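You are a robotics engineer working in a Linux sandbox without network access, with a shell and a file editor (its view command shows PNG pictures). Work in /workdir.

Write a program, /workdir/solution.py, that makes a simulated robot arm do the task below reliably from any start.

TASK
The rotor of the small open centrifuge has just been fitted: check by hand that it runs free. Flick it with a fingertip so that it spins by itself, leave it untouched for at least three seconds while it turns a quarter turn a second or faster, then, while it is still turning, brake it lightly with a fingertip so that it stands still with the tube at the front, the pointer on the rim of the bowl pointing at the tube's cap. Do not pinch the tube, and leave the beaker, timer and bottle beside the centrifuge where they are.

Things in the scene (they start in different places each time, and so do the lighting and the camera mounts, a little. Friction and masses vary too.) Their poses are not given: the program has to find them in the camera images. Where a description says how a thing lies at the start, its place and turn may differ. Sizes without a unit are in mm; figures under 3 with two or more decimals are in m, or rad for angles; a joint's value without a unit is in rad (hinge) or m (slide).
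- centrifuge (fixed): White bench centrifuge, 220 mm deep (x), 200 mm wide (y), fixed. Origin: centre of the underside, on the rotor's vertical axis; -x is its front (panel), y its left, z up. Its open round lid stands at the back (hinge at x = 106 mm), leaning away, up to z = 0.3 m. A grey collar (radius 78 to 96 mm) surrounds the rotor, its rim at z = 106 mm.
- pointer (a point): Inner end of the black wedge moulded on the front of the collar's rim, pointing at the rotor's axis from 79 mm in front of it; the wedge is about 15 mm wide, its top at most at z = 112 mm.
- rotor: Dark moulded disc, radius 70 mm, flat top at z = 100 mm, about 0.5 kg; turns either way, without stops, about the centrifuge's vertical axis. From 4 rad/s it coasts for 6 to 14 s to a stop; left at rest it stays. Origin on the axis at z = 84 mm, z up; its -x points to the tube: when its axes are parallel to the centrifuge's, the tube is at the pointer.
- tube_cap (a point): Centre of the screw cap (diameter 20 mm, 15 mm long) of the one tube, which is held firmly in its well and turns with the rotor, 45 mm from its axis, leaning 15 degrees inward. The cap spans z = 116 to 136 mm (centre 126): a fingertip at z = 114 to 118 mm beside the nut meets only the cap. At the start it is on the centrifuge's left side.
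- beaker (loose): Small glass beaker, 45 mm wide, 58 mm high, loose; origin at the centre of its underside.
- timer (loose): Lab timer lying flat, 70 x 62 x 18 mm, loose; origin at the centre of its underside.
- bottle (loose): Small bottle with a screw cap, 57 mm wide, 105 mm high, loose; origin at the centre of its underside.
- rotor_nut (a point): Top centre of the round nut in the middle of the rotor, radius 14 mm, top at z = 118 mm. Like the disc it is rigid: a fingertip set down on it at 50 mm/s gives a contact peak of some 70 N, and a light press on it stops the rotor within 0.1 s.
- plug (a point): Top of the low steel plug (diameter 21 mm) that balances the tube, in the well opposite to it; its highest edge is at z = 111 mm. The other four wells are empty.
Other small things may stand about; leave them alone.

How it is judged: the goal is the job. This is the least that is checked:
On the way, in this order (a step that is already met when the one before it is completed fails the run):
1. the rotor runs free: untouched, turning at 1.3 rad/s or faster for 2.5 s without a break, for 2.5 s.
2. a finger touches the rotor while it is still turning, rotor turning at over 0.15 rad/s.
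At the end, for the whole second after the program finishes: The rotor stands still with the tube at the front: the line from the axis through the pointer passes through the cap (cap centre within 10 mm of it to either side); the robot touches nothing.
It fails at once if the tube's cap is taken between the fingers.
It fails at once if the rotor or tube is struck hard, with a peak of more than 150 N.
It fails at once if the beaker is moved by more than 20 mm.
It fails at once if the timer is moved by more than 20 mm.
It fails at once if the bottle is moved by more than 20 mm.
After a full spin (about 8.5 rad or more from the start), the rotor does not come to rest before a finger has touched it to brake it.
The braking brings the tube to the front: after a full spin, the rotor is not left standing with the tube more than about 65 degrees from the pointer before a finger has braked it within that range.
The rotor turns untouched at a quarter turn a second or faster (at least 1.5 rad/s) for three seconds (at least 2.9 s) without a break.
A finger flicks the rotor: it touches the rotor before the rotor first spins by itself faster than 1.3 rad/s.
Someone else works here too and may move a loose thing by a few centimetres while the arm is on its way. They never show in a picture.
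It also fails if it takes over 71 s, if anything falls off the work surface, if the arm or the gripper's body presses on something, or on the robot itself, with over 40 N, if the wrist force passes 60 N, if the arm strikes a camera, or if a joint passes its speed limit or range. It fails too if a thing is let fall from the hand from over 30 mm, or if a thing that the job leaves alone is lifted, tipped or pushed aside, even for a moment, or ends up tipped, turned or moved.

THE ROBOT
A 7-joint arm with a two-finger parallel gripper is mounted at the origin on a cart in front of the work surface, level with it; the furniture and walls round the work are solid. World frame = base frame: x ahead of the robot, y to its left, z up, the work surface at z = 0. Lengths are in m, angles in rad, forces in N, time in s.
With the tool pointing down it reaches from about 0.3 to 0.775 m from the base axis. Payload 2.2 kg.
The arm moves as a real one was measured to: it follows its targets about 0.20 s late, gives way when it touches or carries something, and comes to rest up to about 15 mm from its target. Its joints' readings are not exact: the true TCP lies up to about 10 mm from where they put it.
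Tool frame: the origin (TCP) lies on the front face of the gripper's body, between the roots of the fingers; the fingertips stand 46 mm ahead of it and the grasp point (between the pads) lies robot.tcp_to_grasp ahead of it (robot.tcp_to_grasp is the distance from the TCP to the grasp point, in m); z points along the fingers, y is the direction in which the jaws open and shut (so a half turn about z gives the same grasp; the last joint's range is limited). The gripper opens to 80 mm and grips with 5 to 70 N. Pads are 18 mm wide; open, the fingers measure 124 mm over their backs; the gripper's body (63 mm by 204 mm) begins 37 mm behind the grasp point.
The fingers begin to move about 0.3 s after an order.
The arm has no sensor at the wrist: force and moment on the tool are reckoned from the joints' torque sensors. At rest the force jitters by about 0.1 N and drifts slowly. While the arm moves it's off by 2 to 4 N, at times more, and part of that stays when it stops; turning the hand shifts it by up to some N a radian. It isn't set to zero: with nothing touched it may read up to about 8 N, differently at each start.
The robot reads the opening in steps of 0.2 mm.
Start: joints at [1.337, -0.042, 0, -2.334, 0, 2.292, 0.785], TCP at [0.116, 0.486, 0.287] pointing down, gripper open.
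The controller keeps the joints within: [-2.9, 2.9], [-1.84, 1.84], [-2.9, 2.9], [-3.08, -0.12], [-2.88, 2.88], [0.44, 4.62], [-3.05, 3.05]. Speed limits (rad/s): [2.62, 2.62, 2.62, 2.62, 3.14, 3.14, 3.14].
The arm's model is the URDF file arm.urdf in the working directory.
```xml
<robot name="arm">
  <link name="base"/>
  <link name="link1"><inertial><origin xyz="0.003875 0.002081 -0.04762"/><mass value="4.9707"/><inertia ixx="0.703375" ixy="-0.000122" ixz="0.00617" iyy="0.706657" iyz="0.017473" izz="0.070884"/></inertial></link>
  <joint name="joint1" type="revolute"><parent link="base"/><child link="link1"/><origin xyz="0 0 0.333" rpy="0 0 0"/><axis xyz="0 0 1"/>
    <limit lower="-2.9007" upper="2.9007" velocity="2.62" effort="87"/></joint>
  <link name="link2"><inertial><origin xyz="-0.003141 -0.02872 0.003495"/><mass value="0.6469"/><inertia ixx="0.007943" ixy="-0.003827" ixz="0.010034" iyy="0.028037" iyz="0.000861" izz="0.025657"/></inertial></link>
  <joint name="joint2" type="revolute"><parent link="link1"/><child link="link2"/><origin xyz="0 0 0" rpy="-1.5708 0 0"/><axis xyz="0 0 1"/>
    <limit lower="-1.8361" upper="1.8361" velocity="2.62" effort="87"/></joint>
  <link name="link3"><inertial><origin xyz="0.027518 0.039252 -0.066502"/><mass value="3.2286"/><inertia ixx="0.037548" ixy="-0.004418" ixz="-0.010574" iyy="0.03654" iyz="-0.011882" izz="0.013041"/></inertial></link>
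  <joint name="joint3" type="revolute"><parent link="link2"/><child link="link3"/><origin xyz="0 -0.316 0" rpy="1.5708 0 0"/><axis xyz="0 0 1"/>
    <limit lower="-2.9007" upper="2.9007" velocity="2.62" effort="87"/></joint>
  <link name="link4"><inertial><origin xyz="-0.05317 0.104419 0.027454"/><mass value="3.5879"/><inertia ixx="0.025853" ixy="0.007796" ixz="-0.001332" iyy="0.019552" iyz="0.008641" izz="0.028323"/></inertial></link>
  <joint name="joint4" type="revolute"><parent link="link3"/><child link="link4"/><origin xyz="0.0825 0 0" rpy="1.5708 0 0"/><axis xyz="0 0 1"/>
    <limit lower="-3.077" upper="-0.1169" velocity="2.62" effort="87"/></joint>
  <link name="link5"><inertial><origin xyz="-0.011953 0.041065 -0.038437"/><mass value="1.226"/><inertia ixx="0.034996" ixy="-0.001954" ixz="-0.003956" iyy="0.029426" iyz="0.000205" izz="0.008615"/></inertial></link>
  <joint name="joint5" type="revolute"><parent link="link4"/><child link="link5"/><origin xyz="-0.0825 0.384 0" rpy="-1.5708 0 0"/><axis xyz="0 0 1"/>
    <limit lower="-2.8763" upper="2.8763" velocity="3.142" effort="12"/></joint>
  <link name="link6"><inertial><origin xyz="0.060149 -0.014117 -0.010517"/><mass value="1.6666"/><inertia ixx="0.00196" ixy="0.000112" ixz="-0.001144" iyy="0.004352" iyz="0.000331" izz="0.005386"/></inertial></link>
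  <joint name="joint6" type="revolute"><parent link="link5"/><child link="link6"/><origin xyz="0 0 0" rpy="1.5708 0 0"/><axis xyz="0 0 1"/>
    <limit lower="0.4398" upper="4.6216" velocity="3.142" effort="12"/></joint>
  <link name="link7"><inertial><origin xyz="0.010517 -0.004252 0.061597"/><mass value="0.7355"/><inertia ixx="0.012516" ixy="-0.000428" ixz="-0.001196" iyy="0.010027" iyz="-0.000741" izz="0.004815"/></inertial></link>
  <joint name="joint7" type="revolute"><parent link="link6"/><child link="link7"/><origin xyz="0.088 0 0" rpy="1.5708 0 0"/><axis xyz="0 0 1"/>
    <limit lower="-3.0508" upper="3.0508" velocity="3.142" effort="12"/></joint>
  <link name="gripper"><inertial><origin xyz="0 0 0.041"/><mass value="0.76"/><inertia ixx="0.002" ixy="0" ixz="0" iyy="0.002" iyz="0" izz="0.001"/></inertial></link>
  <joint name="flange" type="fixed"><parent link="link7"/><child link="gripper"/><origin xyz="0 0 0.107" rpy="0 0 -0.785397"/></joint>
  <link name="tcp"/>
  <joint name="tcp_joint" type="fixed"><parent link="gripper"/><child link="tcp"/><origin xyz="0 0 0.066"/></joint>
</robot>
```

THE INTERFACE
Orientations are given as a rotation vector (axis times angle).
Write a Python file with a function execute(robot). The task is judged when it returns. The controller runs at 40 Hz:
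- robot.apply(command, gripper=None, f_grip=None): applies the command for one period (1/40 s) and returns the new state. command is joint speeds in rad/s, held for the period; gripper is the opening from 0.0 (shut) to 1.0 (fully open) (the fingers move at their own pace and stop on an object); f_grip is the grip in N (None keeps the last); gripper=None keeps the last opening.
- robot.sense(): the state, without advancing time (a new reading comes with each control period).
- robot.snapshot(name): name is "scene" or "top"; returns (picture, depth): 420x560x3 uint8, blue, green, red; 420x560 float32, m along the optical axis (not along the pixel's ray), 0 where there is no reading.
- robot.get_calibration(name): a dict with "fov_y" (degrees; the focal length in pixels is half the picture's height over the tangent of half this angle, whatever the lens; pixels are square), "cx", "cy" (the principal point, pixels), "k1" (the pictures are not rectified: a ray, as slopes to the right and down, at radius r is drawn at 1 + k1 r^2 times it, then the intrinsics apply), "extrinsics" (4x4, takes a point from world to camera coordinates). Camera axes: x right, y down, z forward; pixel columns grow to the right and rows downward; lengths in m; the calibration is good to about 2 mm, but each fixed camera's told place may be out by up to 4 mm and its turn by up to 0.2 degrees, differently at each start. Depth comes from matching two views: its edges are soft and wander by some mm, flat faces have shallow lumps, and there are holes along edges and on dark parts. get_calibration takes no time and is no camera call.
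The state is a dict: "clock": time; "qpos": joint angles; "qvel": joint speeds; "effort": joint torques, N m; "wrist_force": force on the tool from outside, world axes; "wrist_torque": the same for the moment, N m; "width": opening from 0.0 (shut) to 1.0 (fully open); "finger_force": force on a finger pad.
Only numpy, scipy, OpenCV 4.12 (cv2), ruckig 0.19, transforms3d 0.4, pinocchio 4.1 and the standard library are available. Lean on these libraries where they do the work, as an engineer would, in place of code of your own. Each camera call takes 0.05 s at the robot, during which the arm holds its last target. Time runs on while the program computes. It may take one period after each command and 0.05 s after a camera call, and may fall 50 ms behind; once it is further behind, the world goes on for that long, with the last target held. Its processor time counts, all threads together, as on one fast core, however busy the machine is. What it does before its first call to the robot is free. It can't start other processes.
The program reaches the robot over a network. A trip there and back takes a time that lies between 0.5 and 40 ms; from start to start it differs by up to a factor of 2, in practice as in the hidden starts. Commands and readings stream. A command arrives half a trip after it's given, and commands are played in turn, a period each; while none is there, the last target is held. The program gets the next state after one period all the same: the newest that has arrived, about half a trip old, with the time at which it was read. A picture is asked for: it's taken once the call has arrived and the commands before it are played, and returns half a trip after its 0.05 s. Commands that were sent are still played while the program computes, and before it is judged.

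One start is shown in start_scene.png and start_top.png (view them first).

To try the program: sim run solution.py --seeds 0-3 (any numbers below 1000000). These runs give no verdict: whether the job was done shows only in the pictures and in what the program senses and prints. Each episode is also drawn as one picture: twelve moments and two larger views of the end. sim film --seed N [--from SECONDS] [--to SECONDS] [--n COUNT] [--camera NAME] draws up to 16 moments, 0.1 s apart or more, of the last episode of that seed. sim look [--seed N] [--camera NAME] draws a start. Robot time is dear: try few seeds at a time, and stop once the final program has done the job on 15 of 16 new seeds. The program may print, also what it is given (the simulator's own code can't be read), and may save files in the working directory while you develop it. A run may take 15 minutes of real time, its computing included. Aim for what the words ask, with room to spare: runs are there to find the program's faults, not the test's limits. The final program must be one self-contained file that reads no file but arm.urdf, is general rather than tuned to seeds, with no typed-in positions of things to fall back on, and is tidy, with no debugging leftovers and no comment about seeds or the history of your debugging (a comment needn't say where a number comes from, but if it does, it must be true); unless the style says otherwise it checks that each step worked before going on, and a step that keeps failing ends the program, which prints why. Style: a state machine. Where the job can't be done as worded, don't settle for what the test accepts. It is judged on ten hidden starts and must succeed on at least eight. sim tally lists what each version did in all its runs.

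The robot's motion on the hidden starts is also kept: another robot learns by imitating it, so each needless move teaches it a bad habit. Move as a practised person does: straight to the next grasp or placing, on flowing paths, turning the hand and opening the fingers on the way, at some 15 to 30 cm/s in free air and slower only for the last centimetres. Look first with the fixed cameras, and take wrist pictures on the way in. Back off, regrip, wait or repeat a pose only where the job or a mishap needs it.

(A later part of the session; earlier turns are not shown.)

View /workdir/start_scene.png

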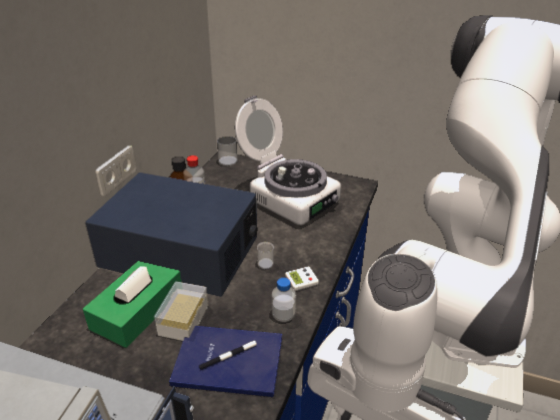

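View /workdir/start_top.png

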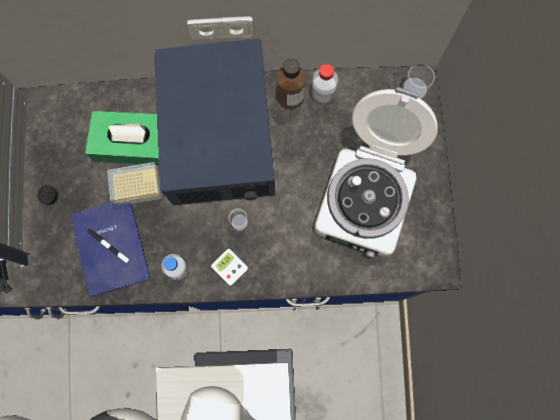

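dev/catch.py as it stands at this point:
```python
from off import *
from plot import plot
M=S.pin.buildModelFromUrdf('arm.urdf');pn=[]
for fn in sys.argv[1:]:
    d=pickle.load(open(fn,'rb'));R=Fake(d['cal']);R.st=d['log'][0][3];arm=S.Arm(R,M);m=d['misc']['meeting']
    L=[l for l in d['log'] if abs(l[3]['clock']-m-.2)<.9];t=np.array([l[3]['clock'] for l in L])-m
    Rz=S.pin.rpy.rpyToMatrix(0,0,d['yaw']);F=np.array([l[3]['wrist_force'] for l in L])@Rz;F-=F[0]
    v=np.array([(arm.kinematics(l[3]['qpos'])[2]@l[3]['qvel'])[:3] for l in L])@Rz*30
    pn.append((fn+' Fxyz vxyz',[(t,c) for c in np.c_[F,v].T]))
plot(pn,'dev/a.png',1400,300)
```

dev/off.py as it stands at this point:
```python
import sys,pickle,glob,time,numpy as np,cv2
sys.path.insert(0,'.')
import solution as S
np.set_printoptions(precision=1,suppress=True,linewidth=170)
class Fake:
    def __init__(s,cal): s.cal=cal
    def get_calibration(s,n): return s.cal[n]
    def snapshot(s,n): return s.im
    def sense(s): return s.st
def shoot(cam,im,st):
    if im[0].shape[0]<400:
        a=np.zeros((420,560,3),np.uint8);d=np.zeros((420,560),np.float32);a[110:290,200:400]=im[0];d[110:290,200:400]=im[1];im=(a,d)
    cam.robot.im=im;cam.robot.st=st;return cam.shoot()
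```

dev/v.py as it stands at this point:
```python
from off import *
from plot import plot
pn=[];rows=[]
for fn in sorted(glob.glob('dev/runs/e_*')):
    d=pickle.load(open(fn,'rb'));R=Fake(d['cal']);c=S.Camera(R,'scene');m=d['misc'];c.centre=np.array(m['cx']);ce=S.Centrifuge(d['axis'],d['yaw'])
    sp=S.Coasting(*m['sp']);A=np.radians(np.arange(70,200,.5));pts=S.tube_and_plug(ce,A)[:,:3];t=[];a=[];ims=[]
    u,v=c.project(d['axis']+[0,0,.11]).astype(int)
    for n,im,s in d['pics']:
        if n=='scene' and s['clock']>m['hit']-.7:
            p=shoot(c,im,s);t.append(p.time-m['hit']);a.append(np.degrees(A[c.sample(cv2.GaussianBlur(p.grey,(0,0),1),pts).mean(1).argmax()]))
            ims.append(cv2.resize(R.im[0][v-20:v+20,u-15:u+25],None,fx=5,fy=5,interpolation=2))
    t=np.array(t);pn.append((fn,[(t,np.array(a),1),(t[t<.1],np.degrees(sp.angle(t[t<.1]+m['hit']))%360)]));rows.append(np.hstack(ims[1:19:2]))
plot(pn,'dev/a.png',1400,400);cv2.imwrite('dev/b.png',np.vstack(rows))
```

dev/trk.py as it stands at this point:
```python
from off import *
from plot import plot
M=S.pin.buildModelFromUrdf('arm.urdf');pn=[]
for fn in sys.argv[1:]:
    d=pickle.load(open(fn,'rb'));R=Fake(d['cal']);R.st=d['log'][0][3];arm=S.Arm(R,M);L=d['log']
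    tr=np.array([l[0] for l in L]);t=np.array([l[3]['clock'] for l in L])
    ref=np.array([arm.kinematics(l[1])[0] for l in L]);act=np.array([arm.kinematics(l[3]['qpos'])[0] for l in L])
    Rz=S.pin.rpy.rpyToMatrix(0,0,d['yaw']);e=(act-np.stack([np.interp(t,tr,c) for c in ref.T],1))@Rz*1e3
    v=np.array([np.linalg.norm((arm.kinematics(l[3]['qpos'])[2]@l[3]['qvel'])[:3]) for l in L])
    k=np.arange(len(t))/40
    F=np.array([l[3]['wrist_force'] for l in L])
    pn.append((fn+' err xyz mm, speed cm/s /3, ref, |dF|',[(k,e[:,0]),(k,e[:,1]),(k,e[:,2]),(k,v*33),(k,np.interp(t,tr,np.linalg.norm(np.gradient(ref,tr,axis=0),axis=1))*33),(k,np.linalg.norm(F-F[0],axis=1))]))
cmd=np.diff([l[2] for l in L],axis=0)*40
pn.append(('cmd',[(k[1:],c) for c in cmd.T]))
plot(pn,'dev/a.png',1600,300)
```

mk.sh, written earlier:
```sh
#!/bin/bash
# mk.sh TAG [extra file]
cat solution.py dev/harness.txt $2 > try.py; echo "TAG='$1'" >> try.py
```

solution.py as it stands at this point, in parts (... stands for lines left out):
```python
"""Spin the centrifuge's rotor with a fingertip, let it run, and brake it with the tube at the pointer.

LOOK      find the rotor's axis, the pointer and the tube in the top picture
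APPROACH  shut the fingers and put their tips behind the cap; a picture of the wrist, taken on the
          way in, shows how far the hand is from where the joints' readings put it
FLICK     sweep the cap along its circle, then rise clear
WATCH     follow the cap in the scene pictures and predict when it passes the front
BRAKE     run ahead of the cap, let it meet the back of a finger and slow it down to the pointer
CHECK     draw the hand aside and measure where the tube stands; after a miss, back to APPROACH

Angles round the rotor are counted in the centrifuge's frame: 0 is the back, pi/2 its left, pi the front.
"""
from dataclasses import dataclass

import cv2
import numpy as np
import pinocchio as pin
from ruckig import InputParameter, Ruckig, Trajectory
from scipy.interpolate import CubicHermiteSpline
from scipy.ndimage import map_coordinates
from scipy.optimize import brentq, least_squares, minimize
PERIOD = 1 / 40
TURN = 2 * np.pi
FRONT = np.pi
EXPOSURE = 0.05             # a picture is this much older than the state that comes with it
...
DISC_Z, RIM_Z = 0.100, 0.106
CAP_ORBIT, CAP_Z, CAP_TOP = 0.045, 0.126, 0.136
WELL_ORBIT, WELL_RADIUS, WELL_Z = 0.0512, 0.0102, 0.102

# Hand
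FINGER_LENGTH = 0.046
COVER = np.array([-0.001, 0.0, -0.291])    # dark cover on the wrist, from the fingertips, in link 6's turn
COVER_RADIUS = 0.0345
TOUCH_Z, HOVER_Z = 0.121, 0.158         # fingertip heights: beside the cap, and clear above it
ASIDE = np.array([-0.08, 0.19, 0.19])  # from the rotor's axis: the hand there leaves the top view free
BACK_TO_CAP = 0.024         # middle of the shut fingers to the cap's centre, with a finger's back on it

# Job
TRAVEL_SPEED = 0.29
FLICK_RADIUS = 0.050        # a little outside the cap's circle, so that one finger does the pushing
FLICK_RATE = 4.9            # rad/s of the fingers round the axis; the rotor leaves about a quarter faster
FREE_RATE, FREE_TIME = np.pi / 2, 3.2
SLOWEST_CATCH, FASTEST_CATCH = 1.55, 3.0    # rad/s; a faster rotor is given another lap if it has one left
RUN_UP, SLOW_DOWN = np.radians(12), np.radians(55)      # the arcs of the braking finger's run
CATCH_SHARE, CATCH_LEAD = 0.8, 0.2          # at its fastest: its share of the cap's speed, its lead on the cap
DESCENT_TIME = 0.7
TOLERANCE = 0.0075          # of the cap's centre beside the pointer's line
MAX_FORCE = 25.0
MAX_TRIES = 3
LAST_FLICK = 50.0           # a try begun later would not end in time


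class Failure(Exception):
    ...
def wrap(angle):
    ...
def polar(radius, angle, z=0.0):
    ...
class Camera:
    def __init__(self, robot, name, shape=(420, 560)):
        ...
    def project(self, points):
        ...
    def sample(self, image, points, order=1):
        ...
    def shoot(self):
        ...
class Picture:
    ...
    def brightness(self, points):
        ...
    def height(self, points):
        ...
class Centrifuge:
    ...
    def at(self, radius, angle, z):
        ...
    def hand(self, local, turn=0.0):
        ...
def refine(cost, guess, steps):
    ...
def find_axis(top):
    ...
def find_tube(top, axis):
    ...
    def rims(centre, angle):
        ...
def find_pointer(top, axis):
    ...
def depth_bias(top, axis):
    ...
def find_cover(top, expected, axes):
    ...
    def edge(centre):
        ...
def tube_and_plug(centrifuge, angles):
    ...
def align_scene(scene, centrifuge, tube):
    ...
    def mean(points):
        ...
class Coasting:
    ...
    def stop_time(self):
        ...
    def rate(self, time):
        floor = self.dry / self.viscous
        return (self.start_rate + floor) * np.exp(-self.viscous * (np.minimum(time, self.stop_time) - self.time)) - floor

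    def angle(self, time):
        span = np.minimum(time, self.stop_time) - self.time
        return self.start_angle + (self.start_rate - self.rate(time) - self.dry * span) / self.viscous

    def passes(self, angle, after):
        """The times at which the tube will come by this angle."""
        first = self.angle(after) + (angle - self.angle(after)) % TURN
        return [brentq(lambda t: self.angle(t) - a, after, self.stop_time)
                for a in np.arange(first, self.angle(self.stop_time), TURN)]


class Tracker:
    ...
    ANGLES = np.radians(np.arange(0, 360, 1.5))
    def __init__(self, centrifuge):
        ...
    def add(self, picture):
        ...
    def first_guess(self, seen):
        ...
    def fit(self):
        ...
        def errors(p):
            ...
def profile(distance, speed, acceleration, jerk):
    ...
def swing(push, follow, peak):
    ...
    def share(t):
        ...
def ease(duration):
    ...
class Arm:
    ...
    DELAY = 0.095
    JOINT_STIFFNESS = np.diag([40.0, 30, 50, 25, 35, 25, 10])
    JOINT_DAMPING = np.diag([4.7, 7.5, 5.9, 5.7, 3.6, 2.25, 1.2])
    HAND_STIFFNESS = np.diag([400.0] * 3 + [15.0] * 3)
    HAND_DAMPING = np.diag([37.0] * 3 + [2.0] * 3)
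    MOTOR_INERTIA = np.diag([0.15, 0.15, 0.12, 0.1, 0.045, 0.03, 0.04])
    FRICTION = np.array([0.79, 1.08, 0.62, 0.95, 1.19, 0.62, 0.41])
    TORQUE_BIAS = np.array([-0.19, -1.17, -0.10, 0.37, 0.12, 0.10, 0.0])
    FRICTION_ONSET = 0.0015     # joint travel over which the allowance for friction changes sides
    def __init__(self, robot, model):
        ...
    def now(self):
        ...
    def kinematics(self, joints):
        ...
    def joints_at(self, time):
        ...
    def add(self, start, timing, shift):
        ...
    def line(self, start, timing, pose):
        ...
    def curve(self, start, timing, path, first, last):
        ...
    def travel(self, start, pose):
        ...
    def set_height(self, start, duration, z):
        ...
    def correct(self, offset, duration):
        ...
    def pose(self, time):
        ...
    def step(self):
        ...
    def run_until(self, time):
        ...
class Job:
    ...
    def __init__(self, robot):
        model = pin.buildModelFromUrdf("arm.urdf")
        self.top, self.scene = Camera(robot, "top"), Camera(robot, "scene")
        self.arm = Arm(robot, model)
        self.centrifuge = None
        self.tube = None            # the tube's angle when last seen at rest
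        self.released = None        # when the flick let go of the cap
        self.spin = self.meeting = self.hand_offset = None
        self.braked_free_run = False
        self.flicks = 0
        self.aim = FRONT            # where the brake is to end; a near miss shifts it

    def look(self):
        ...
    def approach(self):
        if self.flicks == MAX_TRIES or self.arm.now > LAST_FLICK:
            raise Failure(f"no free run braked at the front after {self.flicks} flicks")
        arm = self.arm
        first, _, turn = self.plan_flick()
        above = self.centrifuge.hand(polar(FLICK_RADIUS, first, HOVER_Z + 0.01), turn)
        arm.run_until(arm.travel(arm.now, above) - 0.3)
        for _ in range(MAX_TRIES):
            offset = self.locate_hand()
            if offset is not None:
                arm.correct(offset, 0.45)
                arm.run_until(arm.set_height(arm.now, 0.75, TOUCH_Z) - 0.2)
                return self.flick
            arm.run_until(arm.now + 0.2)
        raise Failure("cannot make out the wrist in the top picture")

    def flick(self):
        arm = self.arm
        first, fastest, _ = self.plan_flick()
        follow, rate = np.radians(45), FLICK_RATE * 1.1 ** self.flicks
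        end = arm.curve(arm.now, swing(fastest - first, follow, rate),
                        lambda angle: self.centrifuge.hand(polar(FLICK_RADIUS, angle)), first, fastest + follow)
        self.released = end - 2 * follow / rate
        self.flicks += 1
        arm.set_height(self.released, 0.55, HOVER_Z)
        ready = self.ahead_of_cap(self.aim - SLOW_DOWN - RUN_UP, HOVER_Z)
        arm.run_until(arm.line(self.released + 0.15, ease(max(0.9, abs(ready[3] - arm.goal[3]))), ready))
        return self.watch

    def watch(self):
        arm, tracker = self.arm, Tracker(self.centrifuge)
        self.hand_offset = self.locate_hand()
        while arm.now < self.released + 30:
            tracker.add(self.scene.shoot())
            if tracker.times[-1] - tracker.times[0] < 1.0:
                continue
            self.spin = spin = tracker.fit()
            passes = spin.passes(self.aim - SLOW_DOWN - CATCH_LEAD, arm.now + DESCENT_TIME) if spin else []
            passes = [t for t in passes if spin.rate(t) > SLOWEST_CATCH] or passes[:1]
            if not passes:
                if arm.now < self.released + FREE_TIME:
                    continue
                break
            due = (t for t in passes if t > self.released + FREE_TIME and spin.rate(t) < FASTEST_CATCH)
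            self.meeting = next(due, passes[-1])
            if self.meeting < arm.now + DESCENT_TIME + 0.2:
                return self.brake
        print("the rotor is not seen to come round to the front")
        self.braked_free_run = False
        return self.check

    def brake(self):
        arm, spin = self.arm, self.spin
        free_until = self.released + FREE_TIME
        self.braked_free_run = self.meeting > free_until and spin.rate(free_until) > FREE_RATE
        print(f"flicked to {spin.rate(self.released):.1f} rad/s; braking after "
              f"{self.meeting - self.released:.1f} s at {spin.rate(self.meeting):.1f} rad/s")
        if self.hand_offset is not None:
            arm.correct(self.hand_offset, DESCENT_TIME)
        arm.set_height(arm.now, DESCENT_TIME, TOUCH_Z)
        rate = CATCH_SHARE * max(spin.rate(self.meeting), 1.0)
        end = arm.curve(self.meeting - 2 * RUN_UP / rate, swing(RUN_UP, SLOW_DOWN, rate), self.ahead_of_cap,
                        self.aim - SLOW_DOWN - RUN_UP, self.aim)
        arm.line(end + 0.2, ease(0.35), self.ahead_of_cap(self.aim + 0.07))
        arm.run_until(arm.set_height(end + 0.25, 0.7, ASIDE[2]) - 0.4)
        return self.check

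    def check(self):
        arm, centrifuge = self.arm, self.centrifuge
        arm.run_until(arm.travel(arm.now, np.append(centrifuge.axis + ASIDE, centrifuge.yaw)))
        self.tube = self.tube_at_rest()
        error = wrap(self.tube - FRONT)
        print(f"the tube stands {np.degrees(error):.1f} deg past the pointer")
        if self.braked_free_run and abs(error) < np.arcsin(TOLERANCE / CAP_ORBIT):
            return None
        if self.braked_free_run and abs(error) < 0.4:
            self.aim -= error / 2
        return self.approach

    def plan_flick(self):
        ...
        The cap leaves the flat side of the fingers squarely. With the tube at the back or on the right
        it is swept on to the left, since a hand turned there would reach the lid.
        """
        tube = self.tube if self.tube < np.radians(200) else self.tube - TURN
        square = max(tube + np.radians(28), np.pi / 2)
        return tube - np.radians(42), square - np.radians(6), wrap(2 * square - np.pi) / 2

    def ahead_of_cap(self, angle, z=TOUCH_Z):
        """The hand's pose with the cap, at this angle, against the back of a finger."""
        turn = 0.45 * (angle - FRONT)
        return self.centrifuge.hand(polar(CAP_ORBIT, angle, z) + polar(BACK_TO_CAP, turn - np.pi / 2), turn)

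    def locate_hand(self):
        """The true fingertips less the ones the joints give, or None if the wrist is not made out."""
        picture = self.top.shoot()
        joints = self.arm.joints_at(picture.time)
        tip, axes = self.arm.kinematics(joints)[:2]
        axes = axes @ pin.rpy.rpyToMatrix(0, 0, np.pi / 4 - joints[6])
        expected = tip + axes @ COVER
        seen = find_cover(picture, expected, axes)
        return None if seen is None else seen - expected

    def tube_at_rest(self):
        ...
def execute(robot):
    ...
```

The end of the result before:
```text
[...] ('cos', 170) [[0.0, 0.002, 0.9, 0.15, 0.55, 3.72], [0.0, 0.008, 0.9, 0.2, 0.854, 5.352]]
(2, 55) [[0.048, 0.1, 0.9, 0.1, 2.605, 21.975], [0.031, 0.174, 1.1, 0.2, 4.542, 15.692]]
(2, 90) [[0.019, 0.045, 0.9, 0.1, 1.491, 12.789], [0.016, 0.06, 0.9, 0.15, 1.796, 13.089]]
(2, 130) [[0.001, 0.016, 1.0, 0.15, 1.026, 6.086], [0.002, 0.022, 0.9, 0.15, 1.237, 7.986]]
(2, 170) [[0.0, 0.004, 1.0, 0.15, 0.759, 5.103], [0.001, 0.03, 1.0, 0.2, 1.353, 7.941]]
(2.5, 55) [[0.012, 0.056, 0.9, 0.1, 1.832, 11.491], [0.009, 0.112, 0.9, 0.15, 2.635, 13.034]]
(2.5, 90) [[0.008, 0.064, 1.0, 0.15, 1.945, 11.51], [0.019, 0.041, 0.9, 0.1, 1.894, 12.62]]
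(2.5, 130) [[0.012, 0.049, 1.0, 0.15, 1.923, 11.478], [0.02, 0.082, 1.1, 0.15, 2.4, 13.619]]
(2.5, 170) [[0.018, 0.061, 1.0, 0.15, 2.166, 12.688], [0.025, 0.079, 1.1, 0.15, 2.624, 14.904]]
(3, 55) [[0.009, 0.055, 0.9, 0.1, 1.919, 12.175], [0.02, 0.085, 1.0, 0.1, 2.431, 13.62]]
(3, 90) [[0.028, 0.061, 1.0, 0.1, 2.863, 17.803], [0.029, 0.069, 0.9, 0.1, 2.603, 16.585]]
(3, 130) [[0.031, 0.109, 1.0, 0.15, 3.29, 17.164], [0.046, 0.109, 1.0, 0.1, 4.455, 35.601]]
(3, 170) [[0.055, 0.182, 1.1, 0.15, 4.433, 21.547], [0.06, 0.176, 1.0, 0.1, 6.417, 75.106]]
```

```bash
cd /workdir; python - <<'E'
s=open('solution.py').read()
def rep(a,b):
    global s
    assert s.count(a)==1,a
    s=s.replace(a,b)
def cut(a,b,new=''):
    global s
    i=s.index(a);j=s.index(b,i);s=s[:i]+new+s[j:]
rep("let it meet the back of a finger and","let it meet the side of a fingertip and")
cut("TOUCH_Z, HOVER_Z =","\n# Job",'''SIDE_TO_CAP = 0.019         # middle of the shut fingers to the centre of a cap that touches their flat side
TOUCH_RADIUS = 0.050        # a little outside the cap's circle, so that only the inner finger touches it
TOUCH_Z, HOVER_Z = 0.121, 0.168         # fingertip heights: beside the cap, and clear above it
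ASIDE = np.array([-0.06, 0.17, 0.19])   # from the rotor's axis: the hand there leaves the top view free
''')
cut("FLICK_RADIUS = ","FLICK_RATE =");s=s.replace("FLICK_RADIUS","TOUCH_RADIUS").replace("HOVER_Z + 0.01","HOVER_Z")
cut("SLOWEST_CATCH, F","DESCENT_TIME =",'''FASTEST_CATCH = 3.1         # rad/s; a faster rotor is given another lap if it has one left
RESERVE = 1.0               # a lap counts if the tube would coast this far past the front
RUN_UP, SLOW_DOWN = np.radians(20), np.radians(100)     # the arcs of the braking finger's run
CATCH_SHARE, CATCH_LEAD = 0.85, 0.15        # at its fastest: its share of the cap's speed, its lead on the cap
''')
rep("DESCENT_TIME = 0.7","DESCENT_TIME = 0.75");rep("arm.now, 0.75, TOUCH_Z","arm.now, DESCENT_TIME, TOUCH_Z")
rep("            passes = [t for t in passes if spin.rate(t) > SLOWEST_CATCH] or passes[:1]\n","""            passes = [t for t in passes if spin.travel_left(t) > SLOW_DOWN + CATCH_LEAD + RESERVE] or passes[:1]
""")
rep("    def passes(self",'''    def travel_left(self, time):
        return self.angle(self.stop_time) - self.angle(time)

    def passes(self''')
cut("    def ahead_of_cap","    def locate_hand",'''    def ahead_of_cap(self, angle, z=TOUCH_Z):
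        """The hand's pose with the cap, at this angle, against the flat side of the fingers."""
        turn = np.pi / 2 + 0.8 * (angle - FRONT)
        return self.centrifuge.hand(polar(TOUCH_RADIUS, angle, z) - polar(SIDE_TO_CAP, turn), turn)

''')
rep("np.append(centrifuge.axis + ASIDE, centrifuge.yaw)","np.append(centrifuge.axis + ASIDE, arm.goal[3])")
rep("arm.set_height(self.released, 0.55, HOVER_Z)","arm.set_height(self.released, 0.6, HOVER_Z)")
open('solution.py','w').write(s)
E
cat >> dev/post.txt <<'E'
TOLERANCE=0.018
E
dev/mk.sh f dev/post.txt; sim run try.py --seeds 3,5,8,9 | grep -v drawn; python dev/catch.py dev/runs/f_*
```

View /workdir/dev/a.png

```text
seed 3: ran (18.86 s, 0.11 s of it while the program computed)
  peaks (forces smoothed over 0.04 s; joint_speed as a share of its limit): {'wrist_N': 2.21, 'joint_speed': 0.62}
  printed:
    centrifuge at [ 0.573 -0.34 ], turned -19 deg; tube at 46 deg
      offset [ 1.6 -2.9  1.4]
      offset [ 2.1 -3.1  0.1]
    flicked to 6.4 rad/s; braking after 8.1 s at 2.8 rad/s
    the tube stands -5.0 deg past the pointer
    done: the rotor ran free and stands with the tube at the pointer
    file f_39901 end 17.55
seed 5: ran (17.49 s, 0.16 s of it while the program computed)
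  peaks (forces smoothed over 0.04 s; joint_speed as a share of its limit): {'wrist_N': 2.54, 'joint_speed': 0.64}
  printed:
    centrifuge at [ 0.545 -0.354], turned -29 deg; tube at 42 deg
      offset [-3.4  0.9 -3.4]
      offset [-2.3 -0.5 -4.8]
    flicked to 6.3 rad/s; braking after 6.7 s at 3.0 rad/s
    the tube stands -6.1 deg past the pointer
    done: the rotor ran free and stands with the tube at the pointer
    file f_70456 end 16.13
seed 8: ran (19.03 s, 0.11 s of it while the program computed)
  peaks (forces smoothed over 0.04 s; joint_speed as a share of its limit): {'wrist_N': 3.11, 'joint_speed': 0.65}
  printed:
    centrifuge at [ 0.52  -0.348], turned -13 deg; tube at 122 deg
      offset [-3.  -1.  -1.2]
      offset [-3.  -0.9 -0.6]
    flicked to 6.3 rad/s; braking after 8.6 s at 2.3 rad/s
    the tube stands -7.8 deg past the pointer
    done: the rotor ran free and stands with the tube at the pointer
    file f_21541 end 17.73
seed 9: ran (18.79 s, 0.11 s of it while the program computed)
  peaks (forces smoothed over 0.04 s; joint_speed as a share of its limit): {'wrist_N': 3.04, 'joint_speed': 0.65}
  printed:
    centrifuge at [ 0.513 -0.324], turned -13 deg; tube at 107 deg
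      offset [ 2.8  1.8 -0.7]
      offset [ 3.9  0.9 -1.5]
    flicked to 6.2 rad/s; braking after 8.5 s at 2.5 rad/s
    the tube stands -6.9 deg past the pointer
    done: the rotor ran free and stands with the tube at the pointer
    file f_50834 end 17.48
4 run
```

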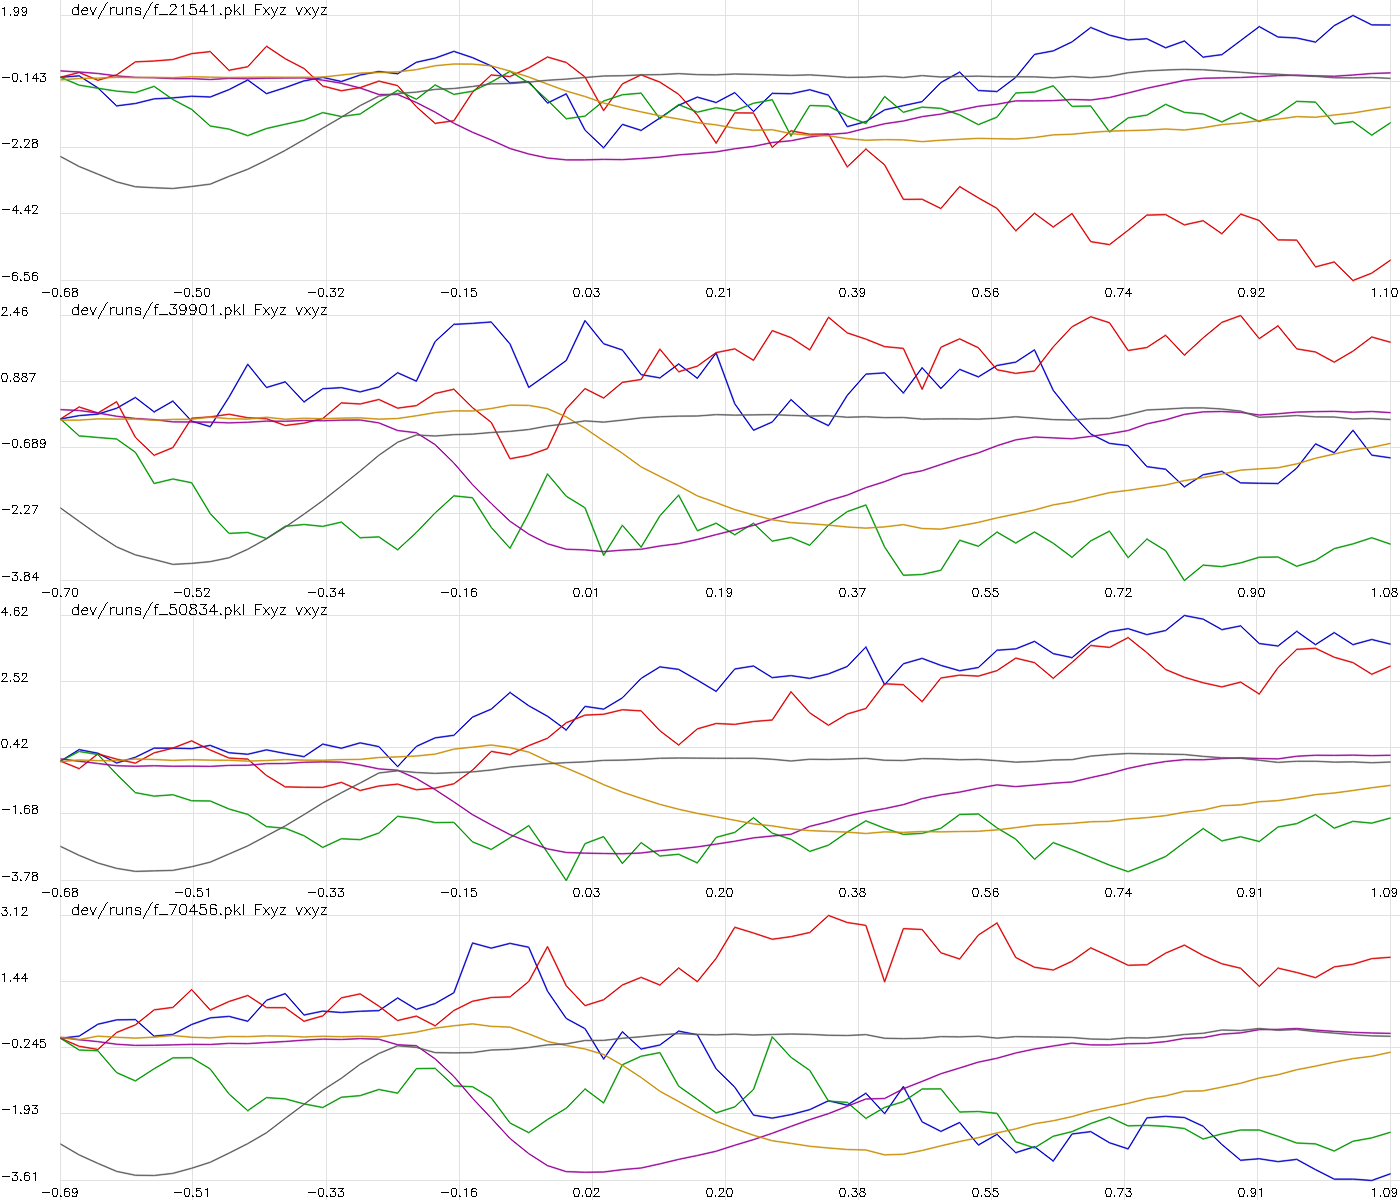

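```bash
cd /workdir; python - <<'E'
s=open('solution.py').read()
def rep(a,b):
    global s
    assert s.count(a)==1,a
    s=s.replace(a,b)
rep("SIDE_TO_CAP = 0.019 ","SIDE_TO_CAP = 0.022 ")
rep("-0.291]","-0.290]")
rep("DESCENT_TIME = 0.75","REBOUND = np.radians(2.5)   # the cap comes to rest about this far behind the finger\nDESCENT_TIME = 0.75")
rep("self.aim = FRONT            # where","self.aim = FRONT + REBOUND  # where")
open('solution.py','w').write(s)
E
sed -i '/TOLERANCE/d' dev/post.txt; cat >> dev/post.txt <<'E'
_fit=Tracker.fit
def _fit2(s):
    r=_fit(s);s.bad=getattr(s,'bad',0)+(r is None);Tracker.last=s;return r
Tracker.fit=_fit2
_br=Job.brake
def _br2(s):
    T=Tracker.last;t=np.array(T.times);sc=T.scores-np.median(T.scores,axis=0);d=wrap(T.ANGLES[sc.argmax(1)]-s.spin.angle(t))
    print('  n %d bad %d strength %.2f res %.3f vote %.2f dry %.2f'%(len(t),T.bad,np.median(sc.max(1)),np.median(abs(wrap(2*d)/2)),np.average(np.cos(d),weights=sc.max(1)**2),s.spin.dry))
    return _br(s)
Job.brake=_br2
E
dev/mk.sh g dev/post.txt; sim run try.py --seeds 10-17 | grep -v -e drawn -e printed
```

```text
seed 10: ran (14.93 s, 0.1 s of it while the program computed)
  peaks (forces smoothed over 0.04 s; joint_speed as a share of its limit): {'wrist_N': 2.75, 'joint_speed': 0.65}
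    centrifuge at [ 0.459 -0.366], turned -28 deg; tube at 131 deg
      offset [ 0.6 -0.8 -1. ]
      offset [ 0.3 -0.4 -0.1]
      n 34 bad 0 strength 3.42 res 0.021 vote 1.00 dry 0.45
    flicked to 6.4 rad/s; braking after 5.0 s at 3.1 rad/s
    the tube stands -3.0 deg past the pointer
    done: the rotor ran free and stands with the tube at the pointer
    file g_13170 end 13.62
seed 11: ran (19.47 s, 0.1 s of it while the program computed)
  peaks (forces smoothed over 0.04 s; joint_speed as a share of its limit): {'wrist_N': 2.2, 'joint_speed': 0.53}
    centrifuge at [ 0.467 -0.384], turned -36 deg; tube at 51 deg
      offset [-5.5  0.3 -1.7]
      offset [-5.5 -0.8 -0.6]
      n 94 bad 0 strength 4.93 res 0.026 vote 1.00 dry 0.34
    flicked to 6.5 rad/s; braking after 8.5 s at 2.4 rad/s
    the tube stands -0.3 deg past the pointer
    done: the rotor ran free and stands with the tube at the pointer
    file g_80097 end 18.16
seed 12: ran (20.62 s, 0.12 s of it while the program computed)
  peaks (forces smoothed over 0.04 s; joint_speed as a share of its limit): {'wrist_N': 2.63, 'joint_speed': 0.55}
    centrifuge at [ 0.514 -0.303], turned -32 deg; tube at 71 deg
      offset [-1.3  0.7  0.2]
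      offset [-1.2  0.6  0.5]
      n 100 bad 0 strength 3.70 res 0.031 vote 1.00 dry 0.26
    flicked to 6.3 rad/s; braking after 10.0 s at 2.5 rad/s
    the tube stands -0.2 deg past the pointer
    done: the rotor ran free and stands with the tube at the pointer
    file g_66780 end 19.25
seed 13: ran (15.51 s, 0.05 s of it while the program computed)
  peaks (forces smoothed over 0.04 s; joint_speed as a share of its limit): {'wrist_N': 2.22, 'joint_speed': 0.65}
    centrifuge at [ 0.473 -0.282], turned -29 deg; tube at 44 deg
      offset [-1.4  0.6 -2.4]
      offset [-1.1 -0.1 -3. ]
      n 46 bad 0 strength 4.60 res 0.029 vote 1.00 dry 0.44
    flicked to 6.4 rad/s; braking after 5.2 s at 3.0 rad/s
    the tube stands 0.5 deg past the pointer
    done: the rotor ran free and stands with the tube at the pointer
    file g_58397 end 14.20
seed 14: ran (16.79 s, 0.15 s of it while the program computed)
  peaks (forces smoothed over 0.04 s; joint_speed as a share of its limit): {'wrist_N': 2.37, 'joint_speed': 0.65}
    centrifuge at [ 0.454 -0.262], turned -10 deg; tube at 99 deg
      offset [-2.3  4.  -3.5]
      offset [-2.4  4.2 -2.4]
      n 63 bad 0 strength 3.77 res 0.032 vote 1.00 dry 0.30
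    flicked to 5.9 rad/s; braking after 6.9 s at 2.9 rad/s
    the tube stands -1.1 deg past the pointer
    done: the rotor ran free and stands with the tube at the pointer
    file g_85738 end 15.43
seed 15: ran (17.57 s, 0.11 s of it while the program computed)
  peaks (forces smoothed over 0.04 s; joint_speed as a share of its limit): {'wrist_N': 2.76, 'joint_speed': 0.65}
    centrifuge at [ 0.538 -0.365], turned -23 deg; tube at 131 deg
      offset [-0.2  2.6 -0.3]
      offset [ 0.7  1.  -0.4]
      n 59 bad 0 strength 4.20 res 0.034 vote 1.00 dry 0.40
    flicked to 6.4 rad/s; braking after 7.0 s at 2.3 rad/s
    the tube stands -2.7 deg past the pointer
    done: the rotor ran free and stands with the tube at the pointer
    file g_21143 end 16.27
seed 16: ran (16.35 s, 0.1 s of it while the program computed)
  peaks (forces smoothed over 0.04 s; joint_speed as a share of its limit): {'wrist_N': 2.17, 'joint_speed': 0.53}
    centrifuge at [ 0.465 -0.325], turned -26 deg; tube at 97 deg
      offset [-3.2 -2.5 -2.6]
      offset [-2.9 -2.5 -3.4]
      n 57 bad 0 strength 4.39 res 0.025 vote 1.00 dry 0.42
    flicked to 5.9 rad/s; braking after 5.9 s at 2.3 rad/s
    the tube stands 1.1 deg past the pointer
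    done: the rotor ran free and stands with the tube at the pointer
    file g_32135 end 15.04
seed 17: ran (19.47 s, 0.11 s of it while the program computed)
  peaks (forces smoothed over 0.04 s; joint_speed as a share of its limit): {'wrist_N': 2.22, 'joint_speed': 0.55}
    centrifuge at [ 0.525 -0.346], turned -26 deg; tube at 58 deg
      offset [-3.5  1.  -0.8]
      offset [-3.2  0.7 -1.4]
      n 86 bad 0 strength 4.24 res 0.033 vote 1.00 dry 0.32
    flicked to 6.3 rad/s; braking after 8.6 s at 2.4 rad/s
    the tube stands -1.5 deg past the pointer
    done: the rotor ran free and stands with the tube at the pointer
    file g_97609 end 18.16
8 run
```

```bash
cd /workdir; cat > dev/v.py <<'E'
from off import *
M=S.pin.buildModelFromUrdf('arm.urdf');T=[]
for fn in sorted(glob.glob('dev/runs/%s_*'%sys.argv[1])):
    d=pickle.load(open(fn,'rb'));R=Fake(d['cal']);R.st=d['log'][0][3];arm=S.Arm(R,M);c=S.Camera(R,'top')
    Rz=S.pin.rpy.rpyToMatrix(0,0,d['yaw']);cl=[];zz=[];nut=[]
    for l in d['log']:
        tip,ax=arm.kinematics(l[3]['qpos'])[:2];tip=tip+l[4]
        B=(tip+np.array([[x,y,-.046] for x in(-.0315,.0315) for y in(-.102,.102)])@ax.T-d['axis'])@Rz
        if np.linalg.norm(tip-d['axis'])<.25: cl.append((.124+(B[:,2]-.16)*.4-B[:,0]).min());zz.append(tip[2])
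    print(fn,'lid %.0f minz %.0f'%(min(cl)*1e3,min(zz)*1e3))
    n,im,st=d['pics'][-1];g=np.arange(.125,-.125,-.00066);X,Y=np.meshgrid(g,g,indexing='ij')
    uv=c.project(d['axis']+np.stack([X,Y,0*X+.115],-1)@Rz.T).astype(np.float32);t=cv2.remap(im[0],uv[...,0],uv[...,1],2);t[::4,189]=(0,0,255);T.append(t)
T+=[T[0]*0]*(-len(T)%4)
cv2.imwrite('dev/b.png',np.vstack([np.hstack(T[i:i+4]) for i in range(0,len(T),4)]))
E
python dev/v.py g; python dev/trk.py dev/runs/g_13170.pkl dev/runs/g_58397.pkl dev/runs/g_85738.pkl; ls -t pics | head -8
```

View /workdir/dev/b.png

View /workdir/dev/a.png

```text
dev/runs/g_13170.pkl lid 21 minz 120
dev/runs/g_21143.pkl lid 20 minz 120
dev/runs/g_32135.pkl lid 14 minz 120
dev/runs/g_58397.pkl lid 45 minz 120
dev/runs/g_66780.pkl lid 37 minz 120
dev/runs/g_80097.pkl lid 46 minz 120
dev/runs/g_85738.pkl lid 13 minz 120
dev/runs/g_97609.pkl lid 48 minz 120
film_33_17.png
film_33_16.png
film_33_15.png
film_33_14.png
film_33_13.png
film_33_12.png
film_33_11.png
film_33_10.png
```

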